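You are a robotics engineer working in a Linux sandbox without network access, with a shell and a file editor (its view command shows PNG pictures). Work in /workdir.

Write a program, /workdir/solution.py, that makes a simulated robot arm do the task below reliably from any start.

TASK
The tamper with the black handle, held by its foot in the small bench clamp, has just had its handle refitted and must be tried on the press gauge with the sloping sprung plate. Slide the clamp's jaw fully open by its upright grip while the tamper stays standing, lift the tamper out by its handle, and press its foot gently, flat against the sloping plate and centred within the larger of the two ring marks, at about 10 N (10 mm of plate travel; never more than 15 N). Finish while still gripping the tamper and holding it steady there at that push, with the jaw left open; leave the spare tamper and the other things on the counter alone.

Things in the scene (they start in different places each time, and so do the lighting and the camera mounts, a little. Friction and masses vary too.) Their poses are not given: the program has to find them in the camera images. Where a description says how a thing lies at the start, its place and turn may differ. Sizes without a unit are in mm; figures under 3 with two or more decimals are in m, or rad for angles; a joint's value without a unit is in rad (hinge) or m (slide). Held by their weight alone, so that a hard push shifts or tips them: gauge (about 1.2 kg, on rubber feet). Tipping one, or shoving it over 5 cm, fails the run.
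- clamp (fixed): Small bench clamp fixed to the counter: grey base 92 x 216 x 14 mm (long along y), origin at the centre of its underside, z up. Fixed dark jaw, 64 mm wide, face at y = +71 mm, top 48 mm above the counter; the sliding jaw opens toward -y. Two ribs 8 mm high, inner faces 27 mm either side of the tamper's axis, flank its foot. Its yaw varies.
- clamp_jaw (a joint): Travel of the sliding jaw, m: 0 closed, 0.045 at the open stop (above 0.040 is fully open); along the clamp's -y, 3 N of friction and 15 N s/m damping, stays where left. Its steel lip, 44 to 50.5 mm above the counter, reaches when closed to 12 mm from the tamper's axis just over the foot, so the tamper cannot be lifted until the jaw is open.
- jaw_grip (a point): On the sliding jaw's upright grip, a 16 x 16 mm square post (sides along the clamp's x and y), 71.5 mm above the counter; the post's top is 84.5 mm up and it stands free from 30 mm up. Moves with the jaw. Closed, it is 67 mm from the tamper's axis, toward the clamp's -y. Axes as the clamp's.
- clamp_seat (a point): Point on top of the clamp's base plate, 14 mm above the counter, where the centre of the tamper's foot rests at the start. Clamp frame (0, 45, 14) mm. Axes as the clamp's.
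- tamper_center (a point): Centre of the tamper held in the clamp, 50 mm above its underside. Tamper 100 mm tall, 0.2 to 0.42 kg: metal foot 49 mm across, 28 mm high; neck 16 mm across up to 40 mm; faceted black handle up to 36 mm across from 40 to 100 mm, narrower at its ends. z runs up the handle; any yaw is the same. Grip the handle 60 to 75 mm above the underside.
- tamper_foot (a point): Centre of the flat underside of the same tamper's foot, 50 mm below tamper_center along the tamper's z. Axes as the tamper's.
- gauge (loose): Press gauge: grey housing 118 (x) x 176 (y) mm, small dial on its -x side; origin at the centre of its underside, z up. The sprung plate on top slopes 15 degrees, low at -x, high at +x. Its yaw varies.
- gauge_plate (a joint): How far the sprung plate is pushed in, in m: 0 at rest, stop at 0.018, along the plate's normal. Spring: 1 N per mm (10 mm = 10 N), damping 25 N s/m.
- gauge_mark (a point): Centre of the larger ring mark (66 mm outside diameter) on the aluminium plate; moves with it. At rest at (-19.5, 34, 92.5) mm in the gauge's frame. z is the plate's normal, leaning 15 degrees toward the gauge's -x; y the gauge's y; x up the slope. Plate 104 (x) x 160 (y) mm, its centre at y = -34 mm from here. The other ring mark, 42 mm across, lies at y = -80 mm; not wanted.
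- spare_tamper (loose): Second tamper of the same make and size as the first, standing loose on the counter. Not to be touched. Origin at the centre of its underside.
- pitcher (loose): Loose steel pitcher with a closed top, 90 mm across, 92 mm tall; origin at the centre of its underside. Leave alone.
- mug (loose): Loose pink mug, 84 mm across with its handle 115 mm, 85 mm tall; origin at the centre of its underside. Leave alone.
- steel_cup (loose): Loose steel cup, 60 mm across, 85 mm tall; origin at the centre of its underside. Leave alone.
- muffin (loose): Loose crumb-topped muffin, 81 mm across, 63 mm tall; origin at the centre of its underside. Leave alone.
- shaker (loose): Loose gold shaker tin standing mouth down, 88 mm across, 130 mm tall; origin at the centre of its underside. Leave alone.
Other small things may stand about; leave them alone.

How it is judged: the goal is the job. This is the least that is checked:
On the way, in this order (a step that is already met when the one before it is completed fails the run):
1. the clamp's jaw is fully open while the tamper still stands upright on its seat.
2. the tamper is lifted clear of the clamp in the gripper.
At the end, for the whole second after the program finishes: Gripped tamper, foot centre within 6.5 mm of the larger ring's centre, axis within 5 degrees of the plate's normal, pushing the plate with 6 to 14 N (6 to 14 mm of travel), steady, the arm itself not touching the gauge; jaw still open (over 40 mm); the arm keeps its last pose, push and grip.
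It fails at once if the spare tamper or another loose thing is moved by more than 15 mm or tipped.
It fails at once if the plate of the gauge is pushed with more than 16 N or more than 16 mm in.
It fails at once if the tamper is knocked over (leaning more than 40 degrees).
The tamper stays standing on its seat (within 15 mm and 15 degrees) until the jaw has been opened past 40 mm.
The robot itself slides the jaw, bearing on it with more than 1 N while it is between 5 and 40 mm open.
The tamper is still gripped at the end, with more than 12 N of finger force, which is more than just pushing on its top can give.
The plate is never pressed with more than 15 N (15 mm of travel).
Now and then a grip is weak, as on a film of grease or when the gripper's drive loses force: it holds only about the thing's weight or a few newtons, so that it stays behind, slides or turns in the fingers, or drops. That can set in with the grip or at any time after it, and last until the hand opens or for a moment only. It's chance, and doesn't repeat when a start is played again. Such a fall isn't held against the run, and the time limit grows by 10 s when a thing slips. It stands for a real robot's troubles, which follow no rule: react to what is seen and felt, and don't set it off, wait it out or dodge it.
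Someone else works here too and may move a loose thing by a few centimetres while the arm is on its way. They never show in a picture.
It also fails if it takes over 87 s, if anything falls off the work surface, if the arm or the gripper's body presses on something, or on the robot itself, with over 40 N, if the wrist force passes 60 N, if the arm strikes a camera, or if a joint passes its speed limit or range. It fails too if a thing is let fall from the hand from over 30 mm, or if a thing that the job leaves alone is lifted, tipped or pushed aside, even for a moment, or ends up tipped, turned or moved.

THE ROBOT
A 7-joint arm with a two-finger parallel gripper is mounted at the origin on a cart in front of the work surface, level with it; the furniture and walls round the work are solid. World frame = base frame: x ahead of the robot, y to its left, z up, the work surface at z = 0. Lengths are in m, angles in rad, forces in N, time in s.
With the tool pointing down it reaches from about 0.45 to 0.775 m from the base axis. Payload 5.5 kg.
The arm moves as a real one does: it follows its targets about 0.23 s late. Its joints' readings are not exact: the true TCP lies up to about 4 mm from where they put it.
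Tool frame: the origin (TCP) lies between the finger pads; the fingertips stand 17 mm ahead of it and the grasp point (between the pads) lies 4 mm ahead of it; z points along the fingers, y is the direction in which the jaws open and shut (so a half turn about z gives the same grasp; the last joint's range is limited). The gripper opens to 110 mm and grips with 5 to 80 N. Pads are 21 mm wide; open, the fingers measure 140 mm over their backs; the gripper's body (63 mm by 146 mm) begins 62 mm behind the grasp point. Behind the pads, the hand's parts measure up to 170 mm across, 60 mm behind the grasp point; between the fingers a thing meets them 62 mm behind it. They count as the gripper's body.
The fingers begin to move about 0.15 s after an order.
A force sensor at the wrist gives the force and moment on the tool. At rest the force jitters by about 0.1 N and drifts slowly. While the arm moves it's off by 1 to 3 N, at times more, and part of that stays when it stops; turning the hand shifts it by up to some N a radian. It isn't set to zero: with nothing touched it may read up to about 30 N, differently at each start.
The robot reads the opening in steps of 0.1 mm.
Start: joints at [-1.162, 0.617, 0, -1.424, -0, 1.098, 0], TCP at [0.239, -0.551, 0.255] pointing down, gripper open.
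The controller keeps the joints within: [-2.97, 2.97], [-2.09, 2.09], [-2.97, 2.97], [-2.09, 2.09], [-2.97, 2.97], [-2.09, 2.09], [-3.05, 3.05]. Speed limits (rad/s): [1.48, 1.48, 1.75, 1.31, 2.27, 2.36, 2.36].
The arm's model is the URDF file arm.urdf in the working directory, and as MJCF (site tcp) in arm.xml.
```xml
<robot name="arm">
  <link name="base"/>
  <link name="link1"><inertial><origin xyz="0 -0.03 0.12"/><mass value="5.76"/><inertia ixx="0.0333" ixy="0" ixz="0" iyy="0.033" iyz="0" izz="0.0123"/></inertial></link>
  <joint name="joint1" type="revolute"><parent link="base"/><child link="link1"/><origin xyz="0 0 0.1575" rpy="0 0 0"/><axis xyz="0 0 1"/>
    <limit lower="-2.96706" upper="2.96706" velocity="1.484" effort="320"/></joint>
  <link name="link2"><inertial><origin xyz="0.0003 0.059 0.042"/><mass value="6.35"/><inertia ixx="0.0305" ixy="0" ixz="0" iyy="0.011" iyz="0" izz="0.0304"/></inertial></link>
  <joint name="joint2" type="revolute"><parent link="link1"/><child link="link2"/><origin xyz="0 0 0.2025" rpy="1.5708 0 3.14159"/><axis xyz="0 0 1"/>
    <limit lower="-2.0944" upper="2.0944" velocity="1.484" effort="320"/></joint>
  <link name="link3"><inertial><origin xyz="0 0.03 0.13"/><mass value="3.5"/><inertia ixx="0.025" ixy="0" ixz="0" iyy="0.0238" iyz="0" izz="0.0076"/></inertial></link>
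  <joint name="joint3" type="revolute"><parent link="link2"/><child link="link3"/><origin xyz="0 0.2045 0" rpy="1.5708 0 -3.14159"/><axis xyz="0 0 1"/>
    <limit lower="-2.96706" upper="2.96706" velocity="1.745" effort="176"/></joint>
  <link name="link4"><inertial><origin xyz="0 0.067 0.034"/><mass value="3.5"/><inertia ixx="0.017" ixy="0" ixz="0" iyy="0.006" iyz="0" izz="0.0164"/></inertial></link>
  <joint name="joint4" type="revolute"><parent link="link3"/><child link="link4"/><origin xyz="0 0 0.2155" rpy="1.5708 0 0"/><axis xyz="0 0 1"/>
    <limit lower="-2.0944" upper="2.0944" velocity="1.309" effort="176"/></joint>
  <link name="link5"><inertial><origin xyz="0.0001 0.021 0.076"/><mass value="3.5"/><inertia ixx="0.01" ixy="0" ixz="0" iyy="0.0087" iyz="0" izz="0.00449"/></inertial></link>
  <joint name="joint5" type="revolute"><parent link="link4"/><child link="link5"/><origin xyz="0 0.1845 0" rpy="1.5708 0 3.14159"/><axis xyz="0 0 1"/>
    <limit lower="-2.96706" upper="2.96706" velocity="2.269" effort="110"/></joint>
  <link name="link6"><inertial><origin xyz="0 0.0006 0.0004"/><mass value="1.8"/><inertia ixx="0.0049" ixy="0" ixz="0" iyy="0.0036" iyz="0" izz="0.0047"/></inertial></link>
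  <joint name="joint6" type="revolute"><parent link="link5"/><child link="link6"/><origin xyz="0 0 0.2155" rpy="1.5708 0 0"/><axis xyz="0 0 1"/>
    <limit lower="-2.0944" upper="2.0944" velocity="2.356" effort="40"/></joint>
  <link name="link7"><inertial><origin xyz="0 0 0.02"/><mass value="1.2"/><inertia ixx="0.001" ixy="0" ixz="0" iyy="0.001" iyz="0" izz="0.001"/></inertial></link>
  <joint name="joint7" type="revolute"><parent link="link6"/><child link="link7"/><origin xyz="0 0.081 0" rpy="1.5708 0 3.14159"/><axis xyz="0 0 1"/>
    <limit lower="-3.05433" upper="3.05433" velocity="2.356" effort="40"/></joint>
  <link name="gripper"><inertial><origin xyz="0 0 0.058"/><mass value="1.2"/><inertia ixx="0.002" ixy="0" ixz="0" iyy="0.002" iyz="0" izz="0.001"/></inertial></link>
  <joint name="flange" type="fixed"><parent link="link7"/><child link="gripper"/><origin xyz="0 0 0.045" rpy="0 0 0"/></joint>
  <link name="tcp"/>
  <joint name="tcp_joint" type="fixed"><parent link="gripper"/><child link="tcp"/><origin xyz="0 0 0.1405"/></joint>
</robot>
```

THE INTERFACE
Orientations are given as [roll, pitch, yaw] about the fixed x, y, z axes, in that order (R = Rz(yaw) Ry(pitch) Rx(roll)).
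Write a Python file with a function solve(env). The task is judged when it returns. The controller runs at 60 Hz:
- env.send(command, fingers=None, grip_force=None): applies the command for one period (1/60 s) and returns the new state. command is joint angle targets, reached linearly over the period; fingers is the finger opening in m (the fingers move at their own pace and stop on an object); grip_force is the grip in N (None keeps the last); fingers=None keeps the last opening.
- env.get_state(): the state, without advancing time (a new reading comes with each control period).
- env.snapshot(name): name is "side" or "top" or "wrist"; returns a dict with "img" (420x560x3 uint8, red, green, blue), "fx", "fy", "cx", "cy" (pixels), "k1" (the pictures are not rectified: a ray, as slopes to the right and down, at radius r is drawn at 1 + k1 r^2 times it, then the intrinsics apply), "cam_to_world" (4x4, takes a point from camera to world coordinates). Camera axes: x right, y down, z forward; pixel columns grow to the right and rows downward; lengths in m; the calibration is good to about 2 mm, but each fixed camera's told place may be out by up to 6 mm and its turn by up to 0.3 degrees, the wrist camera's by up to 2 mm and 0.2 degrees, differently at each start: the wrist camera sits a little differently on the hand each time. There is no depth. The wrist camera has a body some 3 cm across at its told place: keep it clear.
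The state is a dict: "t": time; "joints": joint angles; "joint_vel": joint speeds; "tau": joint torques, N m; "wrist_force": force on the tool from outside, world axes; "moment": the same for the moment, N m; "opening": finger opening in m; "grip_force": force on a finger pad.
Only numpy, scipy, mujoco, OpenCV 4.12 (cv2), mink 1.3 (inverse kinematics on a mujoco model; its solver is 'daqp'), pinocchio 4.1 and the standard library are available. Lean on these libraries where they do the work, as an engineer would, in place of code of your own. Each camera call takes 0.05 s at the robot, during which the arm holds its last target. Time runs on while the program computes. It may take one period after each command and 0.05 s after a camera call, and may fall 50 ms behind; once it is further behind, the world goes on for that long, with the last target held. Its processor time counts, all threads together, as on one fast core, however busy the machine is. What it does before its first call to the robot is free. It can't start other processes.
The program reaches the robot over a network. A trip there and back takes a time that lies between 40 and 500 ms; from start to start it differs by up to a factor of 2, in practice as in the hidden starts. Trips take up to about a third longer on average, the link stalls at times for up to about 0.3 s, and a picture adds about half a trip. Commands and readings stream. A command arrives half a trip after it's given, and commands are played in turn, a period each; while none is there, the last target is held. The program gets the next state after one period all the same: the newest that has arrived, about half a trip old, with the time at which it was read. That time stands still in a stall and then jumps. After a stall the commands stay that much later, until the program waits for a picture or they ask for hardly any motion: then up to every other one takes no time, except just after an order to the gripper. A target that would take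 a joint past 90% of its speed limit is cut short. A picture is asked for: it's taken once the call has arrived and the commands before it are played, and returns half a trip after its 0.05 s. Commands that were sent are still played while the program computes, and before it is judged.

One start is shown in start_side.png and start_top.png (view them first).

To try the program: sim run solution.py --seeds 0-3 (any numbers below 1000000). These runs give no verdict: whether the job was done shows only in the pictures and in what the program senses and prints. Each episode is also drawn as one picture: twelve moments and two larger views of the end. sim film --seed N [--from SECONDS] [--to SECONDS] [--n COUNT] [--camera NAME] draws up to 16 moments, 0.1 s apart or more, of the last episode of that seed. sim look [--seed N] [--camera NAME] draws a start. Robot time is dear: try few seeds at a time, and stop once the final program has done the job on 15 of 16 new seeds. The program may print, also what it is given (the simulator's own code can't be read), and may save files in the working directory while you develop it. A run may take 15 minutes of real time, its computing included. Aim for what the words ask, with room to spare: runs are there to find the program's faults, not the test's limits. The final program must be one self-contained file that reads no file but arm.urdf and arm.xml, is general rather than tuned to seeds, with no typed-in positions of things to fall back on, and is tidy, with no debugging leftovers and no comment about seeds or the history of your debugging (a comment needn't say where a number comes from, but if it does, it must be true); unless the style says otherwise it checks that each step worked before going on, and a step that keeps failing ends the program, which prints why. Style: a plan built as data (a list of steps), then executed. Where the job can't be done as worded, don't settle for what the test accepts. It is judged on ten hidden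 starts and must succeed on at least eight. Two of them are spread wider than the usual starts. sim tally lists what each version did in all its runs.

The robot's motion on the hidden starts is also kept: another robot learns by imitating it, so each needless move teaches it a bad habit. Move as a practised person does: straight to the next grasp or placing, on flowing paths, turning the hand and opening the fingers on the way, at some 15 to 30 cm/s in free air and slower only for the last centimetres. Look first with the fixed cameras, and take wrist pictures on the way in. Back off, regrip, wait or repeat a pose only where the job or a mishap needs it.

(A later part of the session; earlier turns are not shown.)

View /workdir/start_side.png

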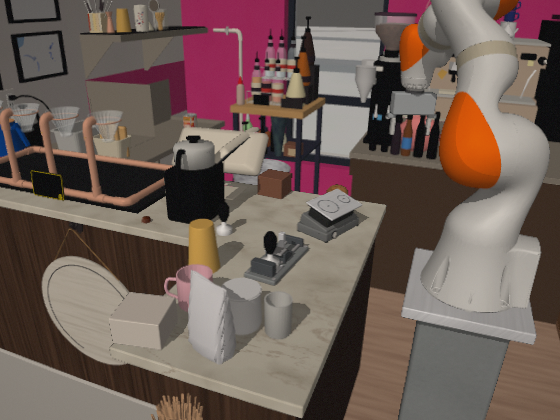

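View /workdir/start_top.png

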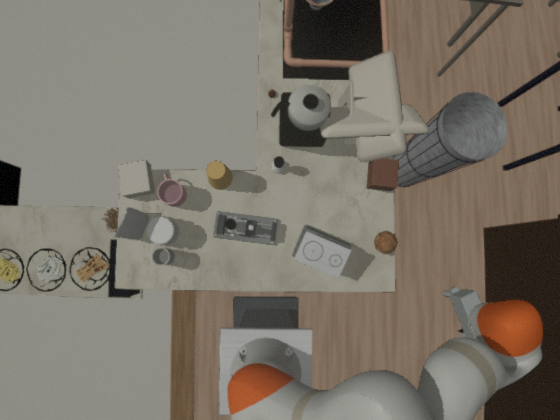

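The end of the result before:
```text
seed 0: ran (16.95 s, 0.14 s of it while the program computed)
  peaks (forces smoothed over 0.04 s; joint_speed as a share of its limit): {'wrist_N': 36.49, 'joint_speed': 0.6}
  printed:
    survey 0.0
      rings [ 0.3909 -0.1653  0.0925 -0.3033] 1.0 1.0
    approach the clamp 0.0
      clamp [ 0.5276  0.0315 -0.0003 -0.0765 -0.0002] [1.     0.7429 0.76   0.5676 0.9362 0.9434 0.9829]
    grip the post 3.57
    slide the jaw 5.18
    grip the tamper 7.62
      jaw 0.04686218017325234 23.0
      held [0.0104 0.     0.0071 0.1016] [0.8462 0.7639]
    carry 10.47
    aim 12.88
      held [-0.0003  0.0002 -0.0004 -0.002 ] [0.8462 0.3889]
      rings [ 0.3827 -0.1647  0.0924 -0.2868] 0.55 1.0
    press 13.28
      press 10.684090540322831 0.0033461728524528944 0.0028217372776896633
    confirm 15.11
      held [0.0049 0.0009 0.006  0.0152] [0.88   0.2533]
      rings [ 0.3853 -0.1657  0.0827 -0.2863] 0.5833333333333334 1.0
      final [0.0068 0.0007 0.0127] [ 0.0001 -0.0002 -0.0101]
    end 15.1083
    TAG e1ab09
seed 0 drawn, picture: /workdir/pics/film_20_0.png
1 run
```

View /workdir/pics/film_20_0.png

```bash
cd /workdir; cat > tr.py <<'E'
import sys,pickle,numpy as np,mujoco
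m=mujoco.MjModel.from_xml_path('arm.xml'); d=mujoco.MjData(m)
def fk(q):
    d.qpos[:]=q; mujoco.mj_kinematics(m,d); T=np.eye(4); T[:3,:3]=d.site_xmat[0].reshape(3,3); T[:3,3]=d.site_xpos[0]; return T
if __name__=='__main__':
    np.set_printoptions(precision=1,suppress=True,linewidth=170,floatmode='fixed')
    log,shots=pickle.load(open(f'data/r{sys.argv[1]}.pkl','rb')); a,b,k=float(sys.argv[2]),float(sys.argv[3]),int(sys.argv[4])
    f0=log[0][2]['wrist_force']; m0=log[0][2]['moment']
    for c,f,s in log[::k]:
        if a<=s['t']<=b: print('%.2f'%s['t'],fk(c)[:3,3]*1e3,fk(s['joints'])[:3,3]*1e3,'F',s['wrist_force']-f0,'M',(s['moment']-m0)*100,f,'%.1f %.1f'%(s['opening']*1e3,s['grip_force']))
E
python tr.py 0 4 16 7
cat > sh.py <<'E'
import sys,pickle,cv2,numpy as np
ims=[]
for s in sys.argv[1:]:
    log,shots=pickle.load(open(f'data/r{s}.pkl','rb'))
    for n,r,st,k in shots[2:]:
        im=(255*(r['img'][...,::-1]/255.)**.7).astype('u1'); im=im[60:360,120:520] if n=='wrist' else im[60:360,80:480]
        im=cv2.resize(im,None,fx=1.25,fy=1.25,interpolation=cv2.INTER_CUBIC); cv2.putText(im,'%s %.1f'%(s,st['t']),(5,20),0,.6,(0,0,255),2); ims.append(im)
while len(ims)%4: ims.append(ims[0]*0)
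cv2.imwrite('m.png',np.vstack([np.hstack(ims[i:i+4]) for i in range(0,len(ims),4)]))
E
python sh.py 0
```

View /workdir/m.png

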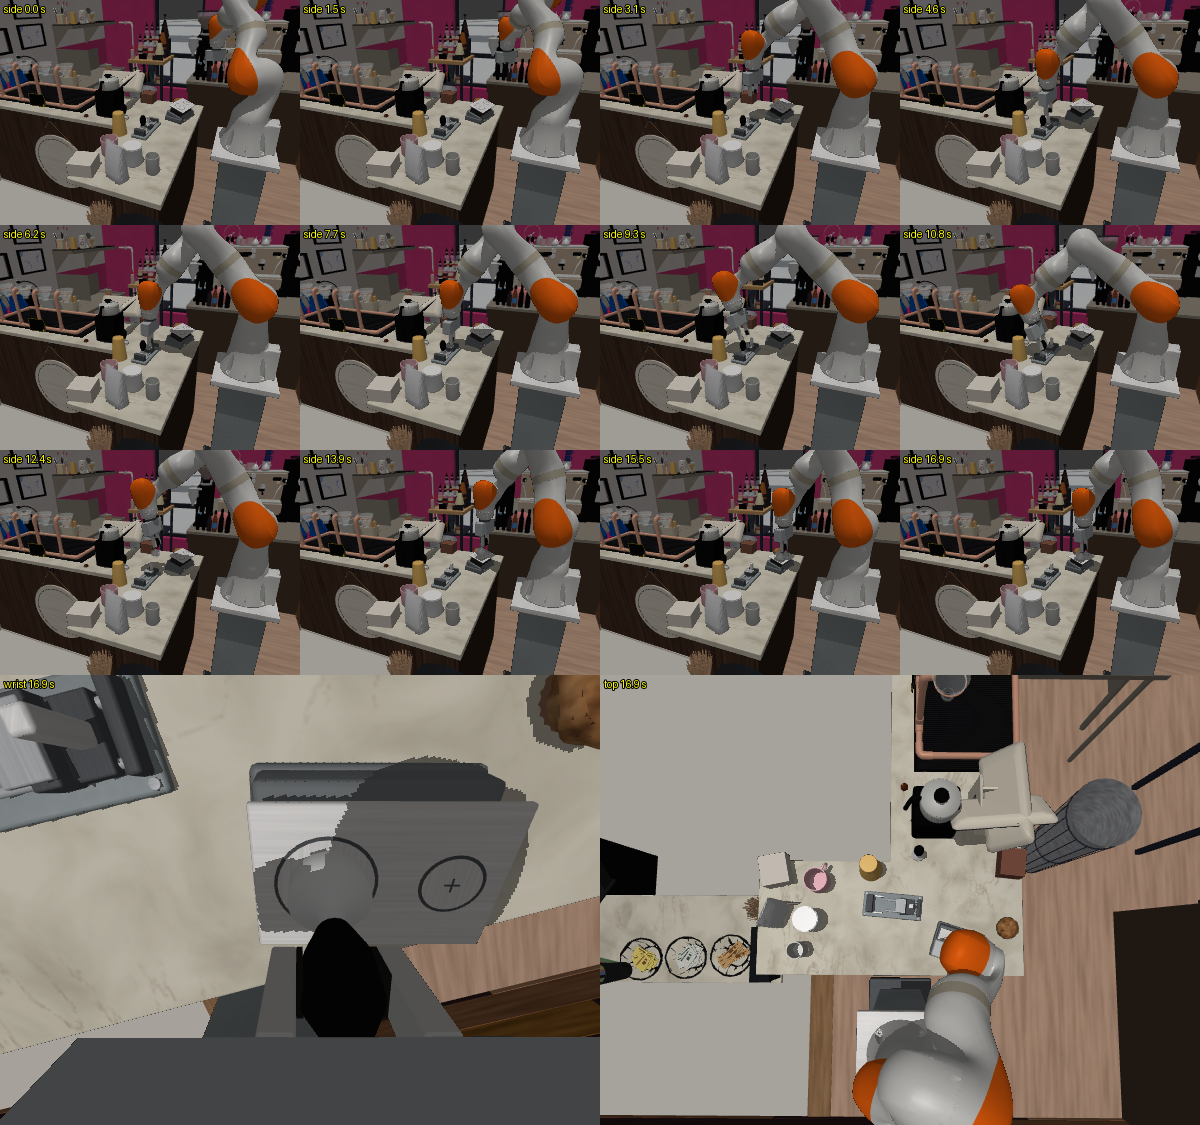

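```text
4.02 [528.7  10.1 139.0] [535.5  10.7 181.6] F [-1.5 -0.2  0.6] M [20.2 21.7 16.0] 0.04 40.0 0.0
4.12 [526.5   9.8 119.2] [535.1  10.7 178.6] F [-0.9 -0.6  1.3] M [20.7 20.4 15.9] 0.04 40.0 0.0
4.25 [526.0   9.8 100.8] [533.3  10.5 166.7] F [-1.0 -0.7  1.3] M [20.9 20.3 16.6] 0.04 40.0 0.0
4.36 [526.0   9.8  88.5] [531.1  10.3 152.0] F [-1.5 -0.4 -0.3] M [19.3 23.2 14.9] 0.04 40.0 0.0
4.47 [526.0   9.8  81.6] [528.9  10.1 134.5] F [-1.2  0.1 -1.1] M [19.4 24.0 17.6] 0.04 40.0 0.0
4.59 [526.0   9.8  77.5] [527.4   9.9 118.0] F [-1.2 -0.4 -0.6] M [21.2 23.5 15.7] 0.04 40.0 0.0
4.71 [526.0   9.8  76.7] [526.7   9.8 103.2] F [-1.5 -0.7 -0.4] M [21.5 24.7 15.6] 0.04 40.0 0.0
4.83 [526.0   9.8  76.7] [526.3   9.8  91.3] F [-1.4 -0.4 -0.8] M [18.5 22.4 16.9] 0.0 40.0 0.0
4.95 [526.0   9.8  76.7] [526.1   9.8  83.7] F [-1.3 -0.2 -0.7] M [19.9 21.7 15.2] 0.0 40.0 0.0
5.03 [526.0   9.8  76.7] [526.0   9.8  80.8] F [-1.4 -0.4 -0.7] M [20.2 22.2 17.3] 0.0 40.0 0.0
5.18 [526.0   9.8  76.7] [526.0   9.8  77.8] F [-1.5 -0.6 -0.2] M [17.6 23.9 18.0] 0.0 17.2 0.0
5.29 [526.0   9.5  76.7] [526.0   9.8  77.6] F [-9.7 -1.1 29.3] M [  3.9 174.0  16.5] 0.0 16.0 15.0
5.40 [525.7   6.3  76.7] [526.1   9.8  77.4] F [-9.0 -0.9 27.0] M [  5.6 157.0  18.6] 0.0 16.0 15.0
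5.49 [525.2   0.0  76.7] [526.1   9.8  77.3] F [-8.7 -1.1 27.3] M [  4.0 151.6  17.0] 0.0 16.0 15.0
5.65 [524.7  -6.8  76.7] [526.1   9.7  77.3] F [-8.7  3.6 27.5] M [ 90.5 150.9  15.1] 0.0 16.0 15.0
5.77 [524.2 -13.7  76.7] [526.0   8.2  77.3] F [-8.7  4.1 28.0] M [100.3 156.3  13.9] 0.0 16.0 15.0
5.88 [523.7 -20.5  76.7] [525.7   4.6  77.3] F [-9.4  4.3 29.0] M [105.6 171.3  17.1] 0.0 16.0 15.0
6.00 [523.2 -26.9  76.7] [525.2  -1.4  77.3] F [-10.4   4.8  30.3] M [113.1 189.7  15.9] 0.0 16.0 15.0
6.12 [522.8 -31.6  76.7] [524.6  -7.8  77.2] F [-10.9   4.6  28.1] M [110.2 191.7  18.5] 0.0 16.0 15.0
6.22 [522.6 -34.8  76.7] [524.2 -13.5  77.2] F [-11.3   3.9  28.5] M [113.4 201.1  20.8] 0.0 16.0 15.0
6.35 [522.4 -36.5  76.7] [523.5 -21.0  77.2] F [-11.9   4.4  27.8] M [110.9 212.0  19.4] 0.0 16.0 15.0
6.46 [522.4 -36.8  76.7] [523.1 -26.2  77.2] F [-12.6   3.9  28.8] M [108.8 223.4  20.3] 0.0 16.0 15.0
6.55 [522.4 -36.8  76.7] [522.8 -29.7  77.2] F [-13.2   3.8  29.2] M [110.2 229.4  20.6] 0.0 16.0 15.0
6.68 [522.4 -36.8  76.7] [522.5 -33.4  77.2] F [-12.9   3.9  29.7] M [104.6 234.3  20.4] 0.0 16.0 15.0
6.81 [522.4 -36.8  76.7] [522.3 -34.8  77.1] F [-10.5  16.4  24.6] M [352.8 187.3  22.2] 0.0 16.0 15.0
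6.92 [522.4 -36.8  76.7] [522.3 -34.9  77.1] F [-10.0  22.8  24.2] M [469.4 174.5  23.6] 0.0 16.0 15.0
7.05 [522.4 -36.8  76.7] [522.3 -34.9  77.1] F [-9.6 25.0 24.0] M [515.3 167.8  23.0] 0.0 16.0 15.0
7.16 [522.4 -36.8  76.7] [522.3 -34.9  77.1] F [-9.5 25.9 23.8] M [531.9 164.8  23.7] 0.0 16.0 15.0
7.28 [522.4 -36.8  76.7] [522.3 -35.0  77.1] F [-9.4 26.2 23.7] M [537.4 164.3  24.3] 0.0 16.0 15.0
7.40 [522.4 -36.8  76.7] [522.3 -35.0  77.1] F [-9.4 26.3 23.8] M [539.8 165.6  25.7] 0.0 16.0 15.0
7.51 [522.4 -36.8  76.7] [522.3 -35.0  77.1] F [-9.5 26.4 23.7] M [539.8 164.8  25.7] 0.04 16.0 15.0
7.62 [522.4 -36.8  76.7] [522.3 -35.0  77.1] F [-9.5 26.4 23.6] M [541.3 165.5  23.8] 0.04 16.0 15.0
7.74 [522.4 -36.8  77.7] [522.3 -35.0  77.1] F [-9.4 26.4 23.8] M [541.6 166.9  23.5] 0.04 16.0 15.0
7.84 [522.4 -36.8  87.0] [522.3 -35.0  77.1] F [-9.4 26.4 23.7] M [541.5 165.7  26.5] 0.04 16.0 15.0
7.94 [522.4 -36.8 105.9] [522.4 -36.6  76.8] F [-1.4 -0.6 -0.2] M [15.7 22.7 18.0] 0.04 33.8 0.0
8.08 [522.4 -36.8 126.3] [522.4 -36.8  77.2] F [-1.2 -0.1 -0.7] M [21.1 21.0 14.7] 0.04 39.7 0.0
8.21 [522.5 -35.2 145.1] [522.3 -36.8  81.8] F [-1.9 -0.1 -1.2] M [20.4 24.6 16.3] 0.04 40.0 0.0
8.32 [523.6 -23.9 154.5] [522.4 -36.8  92.2] F [-1.5 -0.6 -0.9] M [19.2 22.6 16.6] 0.062 40.0 0.0
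8.45 [525.4  -4.1 155.4] [522.6 -36.8 111.1] F [-1.9 -0.5 -0.1] M [20.1 21.2 16.4] 0.062 40.0 0.0
8.55 [527.2  16.8 155.4] [522.8 -36.1 126.6] F [-1.6 -1.3  0.3] M [15.2 24.0 15.2] 0.062 40.0 0.0
8.68 [529.1  37.6 155.4] [523.4 -29.8 142.9] F [-2.1 -2.1  0.9] M [11.6 17.9 15.9] 0.062 46.9 0.0
8.80 [531.0  58.2 155.2] [524.7 -16.7 150.0] F [-1.4 -1.0  0.5] M [13.2  7.6 13.0] 0.062 60.7 0.0
8.88 [532.3  72.8 149.0] [525.9  -4.5 152.4] F [-1.7 -0.8  0.3] M [14.8 -3.4 10.1] 0.062 61.8 0.0
9.03 [532.6  76.2 131.8] [528.2  18.9 154.0] F [-1.5 -0.9  1.0] M [ 13.4 -23.2   4.2] 0.062 61.9 0.0
9.14 [532.6  76.3 112.3] [530.1  39.1 154.3] F [-0.7 -0.2  1.2] M [ 13.9 -42.0   1.3] 0.062 61.9 0.0
9.24 [532.6  76.3  99.3] [531.5  54.7 152.5] F [-0.7  0.8  1.2] M [ 15.5 -52.2  -5.3] 0.062 61.9 0.0
9.37 [532.6  76.3  92.3] [532.5  67.5 143.3] F [-0.7  0.8  1.3] M [ 14.3 -62.5  -8.1] 0.062 61.9 0.0
9.45 [532.6  76.3  88.2] [532.8  71.7 133.2] F [-0.9  0.4  1.2] M [ 10.2 -68.4  -6.1] 0.062 61.9 0.0
9.59 [532.6  76.3  87.4] [532.8  74.9 114.6] F [-0.6 -0.3  0.3] M [  6.5 -70.2  -5.9] 0.062 61.9 0.0
9.73 [532.6  76.3  87.4] [532.7  75.9 101.3] F [-1.2 -0.4 -0.2] M [  4.9 -72.7  -5.8] 0.062 61.9 0.0
9.85 [532.6  76.3  87.4] [532.7  76.1  94.4] F [-1.2 -0.3  0.3] M [  6.2 -71.1  -6.9] 0.0 61.9 0.0
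9.93 [532.6  76.3  87.4] [532.6  76.2  91.2] F [-1.6 -0.3  0.2] M [  5.1 -70.0  -5.1] 0.0 61.9 0.0
10.07 [532.6  76.3  87.4] [532.6  76.2  88.6] F [-1.5 -0.3  0.4] M [  7.1 -69.3  -5.4] 0.0 61.9 0.0
10.55 [532.6  76.3  87.5] [532.7  76.3  87.7] F [-2.0 -0.5 10.9] M [-14.5  18.9  -5.3] 0.0 33.9 49.7
10.68 [532.6  76.3  89.4] [532.7  76.3  87.7] F [-2.2 -0.5 11.2] M [-14.8  20.6  -2.4] 0.0 33.9 49.7
10.78 [532.6  76.3  94.9] [532.7  76.3  87.7] F [-2.1 -0.6 11.2] M [-13.5  21.6  -4.8] 0.0 33.9 49.7
10.92 [532.6  76.3 103.8] [532.7  76.2  87.8] F [-1.6 -1.2  4.0] M [-22.8 -37.7  -0.6] 0.0 33.9 49.8
10.99 [532.6  76.3 120.3] [532.6  76.2  88.3] F [-1.4 -0.3 -2.3] M [  5.6 -85.5  -6.8] 0.0 33.9 50.0
11.13 [532.6  76.3 140.9] [532.6  76.3  92.1] F [-1.5 -0.7 -2.3] M [  3.0 -85.8  -5.6] 0.0 33.9 50.0
11.26 [532.6  76.3 161.6] [532.6  76.3  99.4] F [-1.7 -0.7 -2.8] M [  3.9 -87.9  -4.6] 0.0 33.9 50.0
11.38 [532.6  76.3 182.3] [532.7  76.3 112.7] F [-1.6 -0.6 -1.8] M [  4.6 -82.2  -7.3] 0.0 33.9 50.0
11.48 [532.6  76.1 202.9] [532.8  76.3 125.7] F [-1.4 -0.3 -3.1] M [  5.5 -85.5  -6.6] 0.0 33.9 50.0
11.57 [529.4  67.7 218.5] [532.8  76.3 139.2] F [-1.2 -0.4 -2.2] M [  5.0 -87.3  -6.6] 0.0 33.9 50.0
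11.72 [517.8  40.0 222.2] [533.0  76.3 162.2] F [-1.2 -0.9 -1.3] M [  4.5 -85.3  -6.9] 0.0 33.9 50.0
11.82 [501.1   6.0 220.9] [533.0  76.3 178.3] F [-1.6 -0.6 -1.8] M [  6.6 -85.8  -5.5] 0.0 33.9 50.0
11.95 [482.1 -25.9 219.6] [532.0  73.8 199.1] F [ 0.5  1.3 -1.2] M [ 19.7 -89.6 -10.6] 0.0 33.9 50.0
12.08 [461.3 -55.2 218.2] [526.1  58.6 213.2] F [ 0.4  2.2 -0.7] M [ 21.4 -85.3 -12.2] 0.0 33.9 50.0
12.16 [438.7 -82.0 216.8] [519.7  43.2 217.1] F [-0.1  1.2 -1.6] M [ 14.7 -79.8 -10.7] 0.0 33.9 50.0
12.32 [ 414.7 -106.0  215.4] [500.3   3.4 219.5] F [-0.3  0.1 -1.8] M [  7.6 -68.1  -4.6] 0.0 33.9 50.0
12.43 [ 389.5 -127.2  214.1] [483.6 -24.8 219.2] F [-1.1  0.1 -1.7] M [  4.2 -58.4  -0.5] 0.0 33.9 50.0
12.55 [ 365.7 -144.6  211.5] [461.6 -55.7 218.2] F [-1.0  0.1 -1.2] M [  3.8 -45.7   0.8] 0.0 33.9 50.0
12.64 [ 356.1 -153.4  203.9] [444.0 -76.8 217.2] F [-1.3 -0.3 -1.7] M [  3.5 -36.8   3.3] 0.0 33.9 50.0
12.77 [ 357.0 -154.9  198.4] [ 418.5 -103.0  215.9] F [-1.4 -0.7 -1.9] M [  8.1 -22.6   4.0] 0.0 33.9 50.0
13.30 [ 357.1 -154.9  198.0] [ 358.5 -153.5  199.6] F [-1.2 -0.7 -2.7] M [11.8  7.4  8.6] 0.0 33.9 50.0
13.41 [ 357.2 -155.1  197.0] [ 357.6 -154.4  198.6] F [-1.4 -0.3 -2.3] M [13.5  8.2 10.9] 0.0 33.9 50.0
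13.50 [ 357.5 -156.2  189.7] [ 357.3 -154.7  198.3] F [-1.5 -0.1 -2.2] M [13.2  6.9  8.9] 0.0 33.9 50.0
13.64 [ 358.2 -157.8  178.0] [ 357.1 -154.8  198.0] F [-1.4 -0.1 -2.2] M [14.8  8.8 10.3] 0.0 33.9 50.0
13.77 [ 359.3 -158.7  169.4] [ 357.2 -155.0  197.0] F [-1.4  0.0 -1.2] M [15.5  8.8 10.5] 0.0 33.9 50.0
13.88 [ 360.6 -159.0  162.9] [ 357.4 -155.8  192.5] F [-1.6 -0.1 -1.3] M [17.3  9.0  8.8] 0.0 33.9 50.0
14.00 [ 361.6 -159.3  157.8] [ 357.9 -156.9  185.0] F [-1.3  0.2 -1.4] M [17.3  6.5  9.2] 0.0 33.9 50.0
14.12 [ 362.3 -159.5  154.1] [ 358.6 -157.8  176.9] F [-1.1 -0.2 -2.0] M [12.7  7.2  8.2] 0.0 33.9 50.0
14.23 [ 362.9 -159.6  151.3] [ 359.6 -158.5  169.5] F [-1.4 -0.1 -2.3] M [14.6  4.4  8.3] 0.0 33.9 50.0
14.31 [ 363.1 -159.7  150.2] [ 360.3 -158.8  165.4] F [-1.2  0.0 -2.2] M [13.5  4.1 10.5] 0.0 33.9 50.0
14.47 [ 363.0 -159.7  150.8] [ 361.6 -159.3  158.4] F [-1.4 -0.0  3.3] M [20.2 17.0  8.5] 0.0 33.9 49.9
14.57 [ 362.7 -159.6  152.3] [ 362.3 -159.5  154.9] F [-1.9 -0.1  6.6] M [18.6 27.5  9.8] 0.0 33.9 49.8
14.68 [ 362.7 -159.6  152.5] [ 362.7 -159.6  152.6] F [-1.9  0.1  8.3] M [19.7 29.8  9.3] 0.0 33.9 49.7
14.82 [ 362.7 -159.6  152.2] [ 362.9 -159.7  151.6] F [-2.0  0.1  9.1] M [20.7 31.8  9.8] 0.0 33.9 49.7
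14.93 [ 362.7 -159.6  152.2] [ 362.9 -159.7  152.0] F [-2.0  0.0  8.7] M [21.9 32.2  9.2] 0.0 33.9 49.7
15.05 [ 362.7 -159.6  152.2] [ 362.8 -159.6  152.3] F [-2.1  0.1  8.7] M [20.7 34.4  8.8] 0.0 33.9 49.7
```

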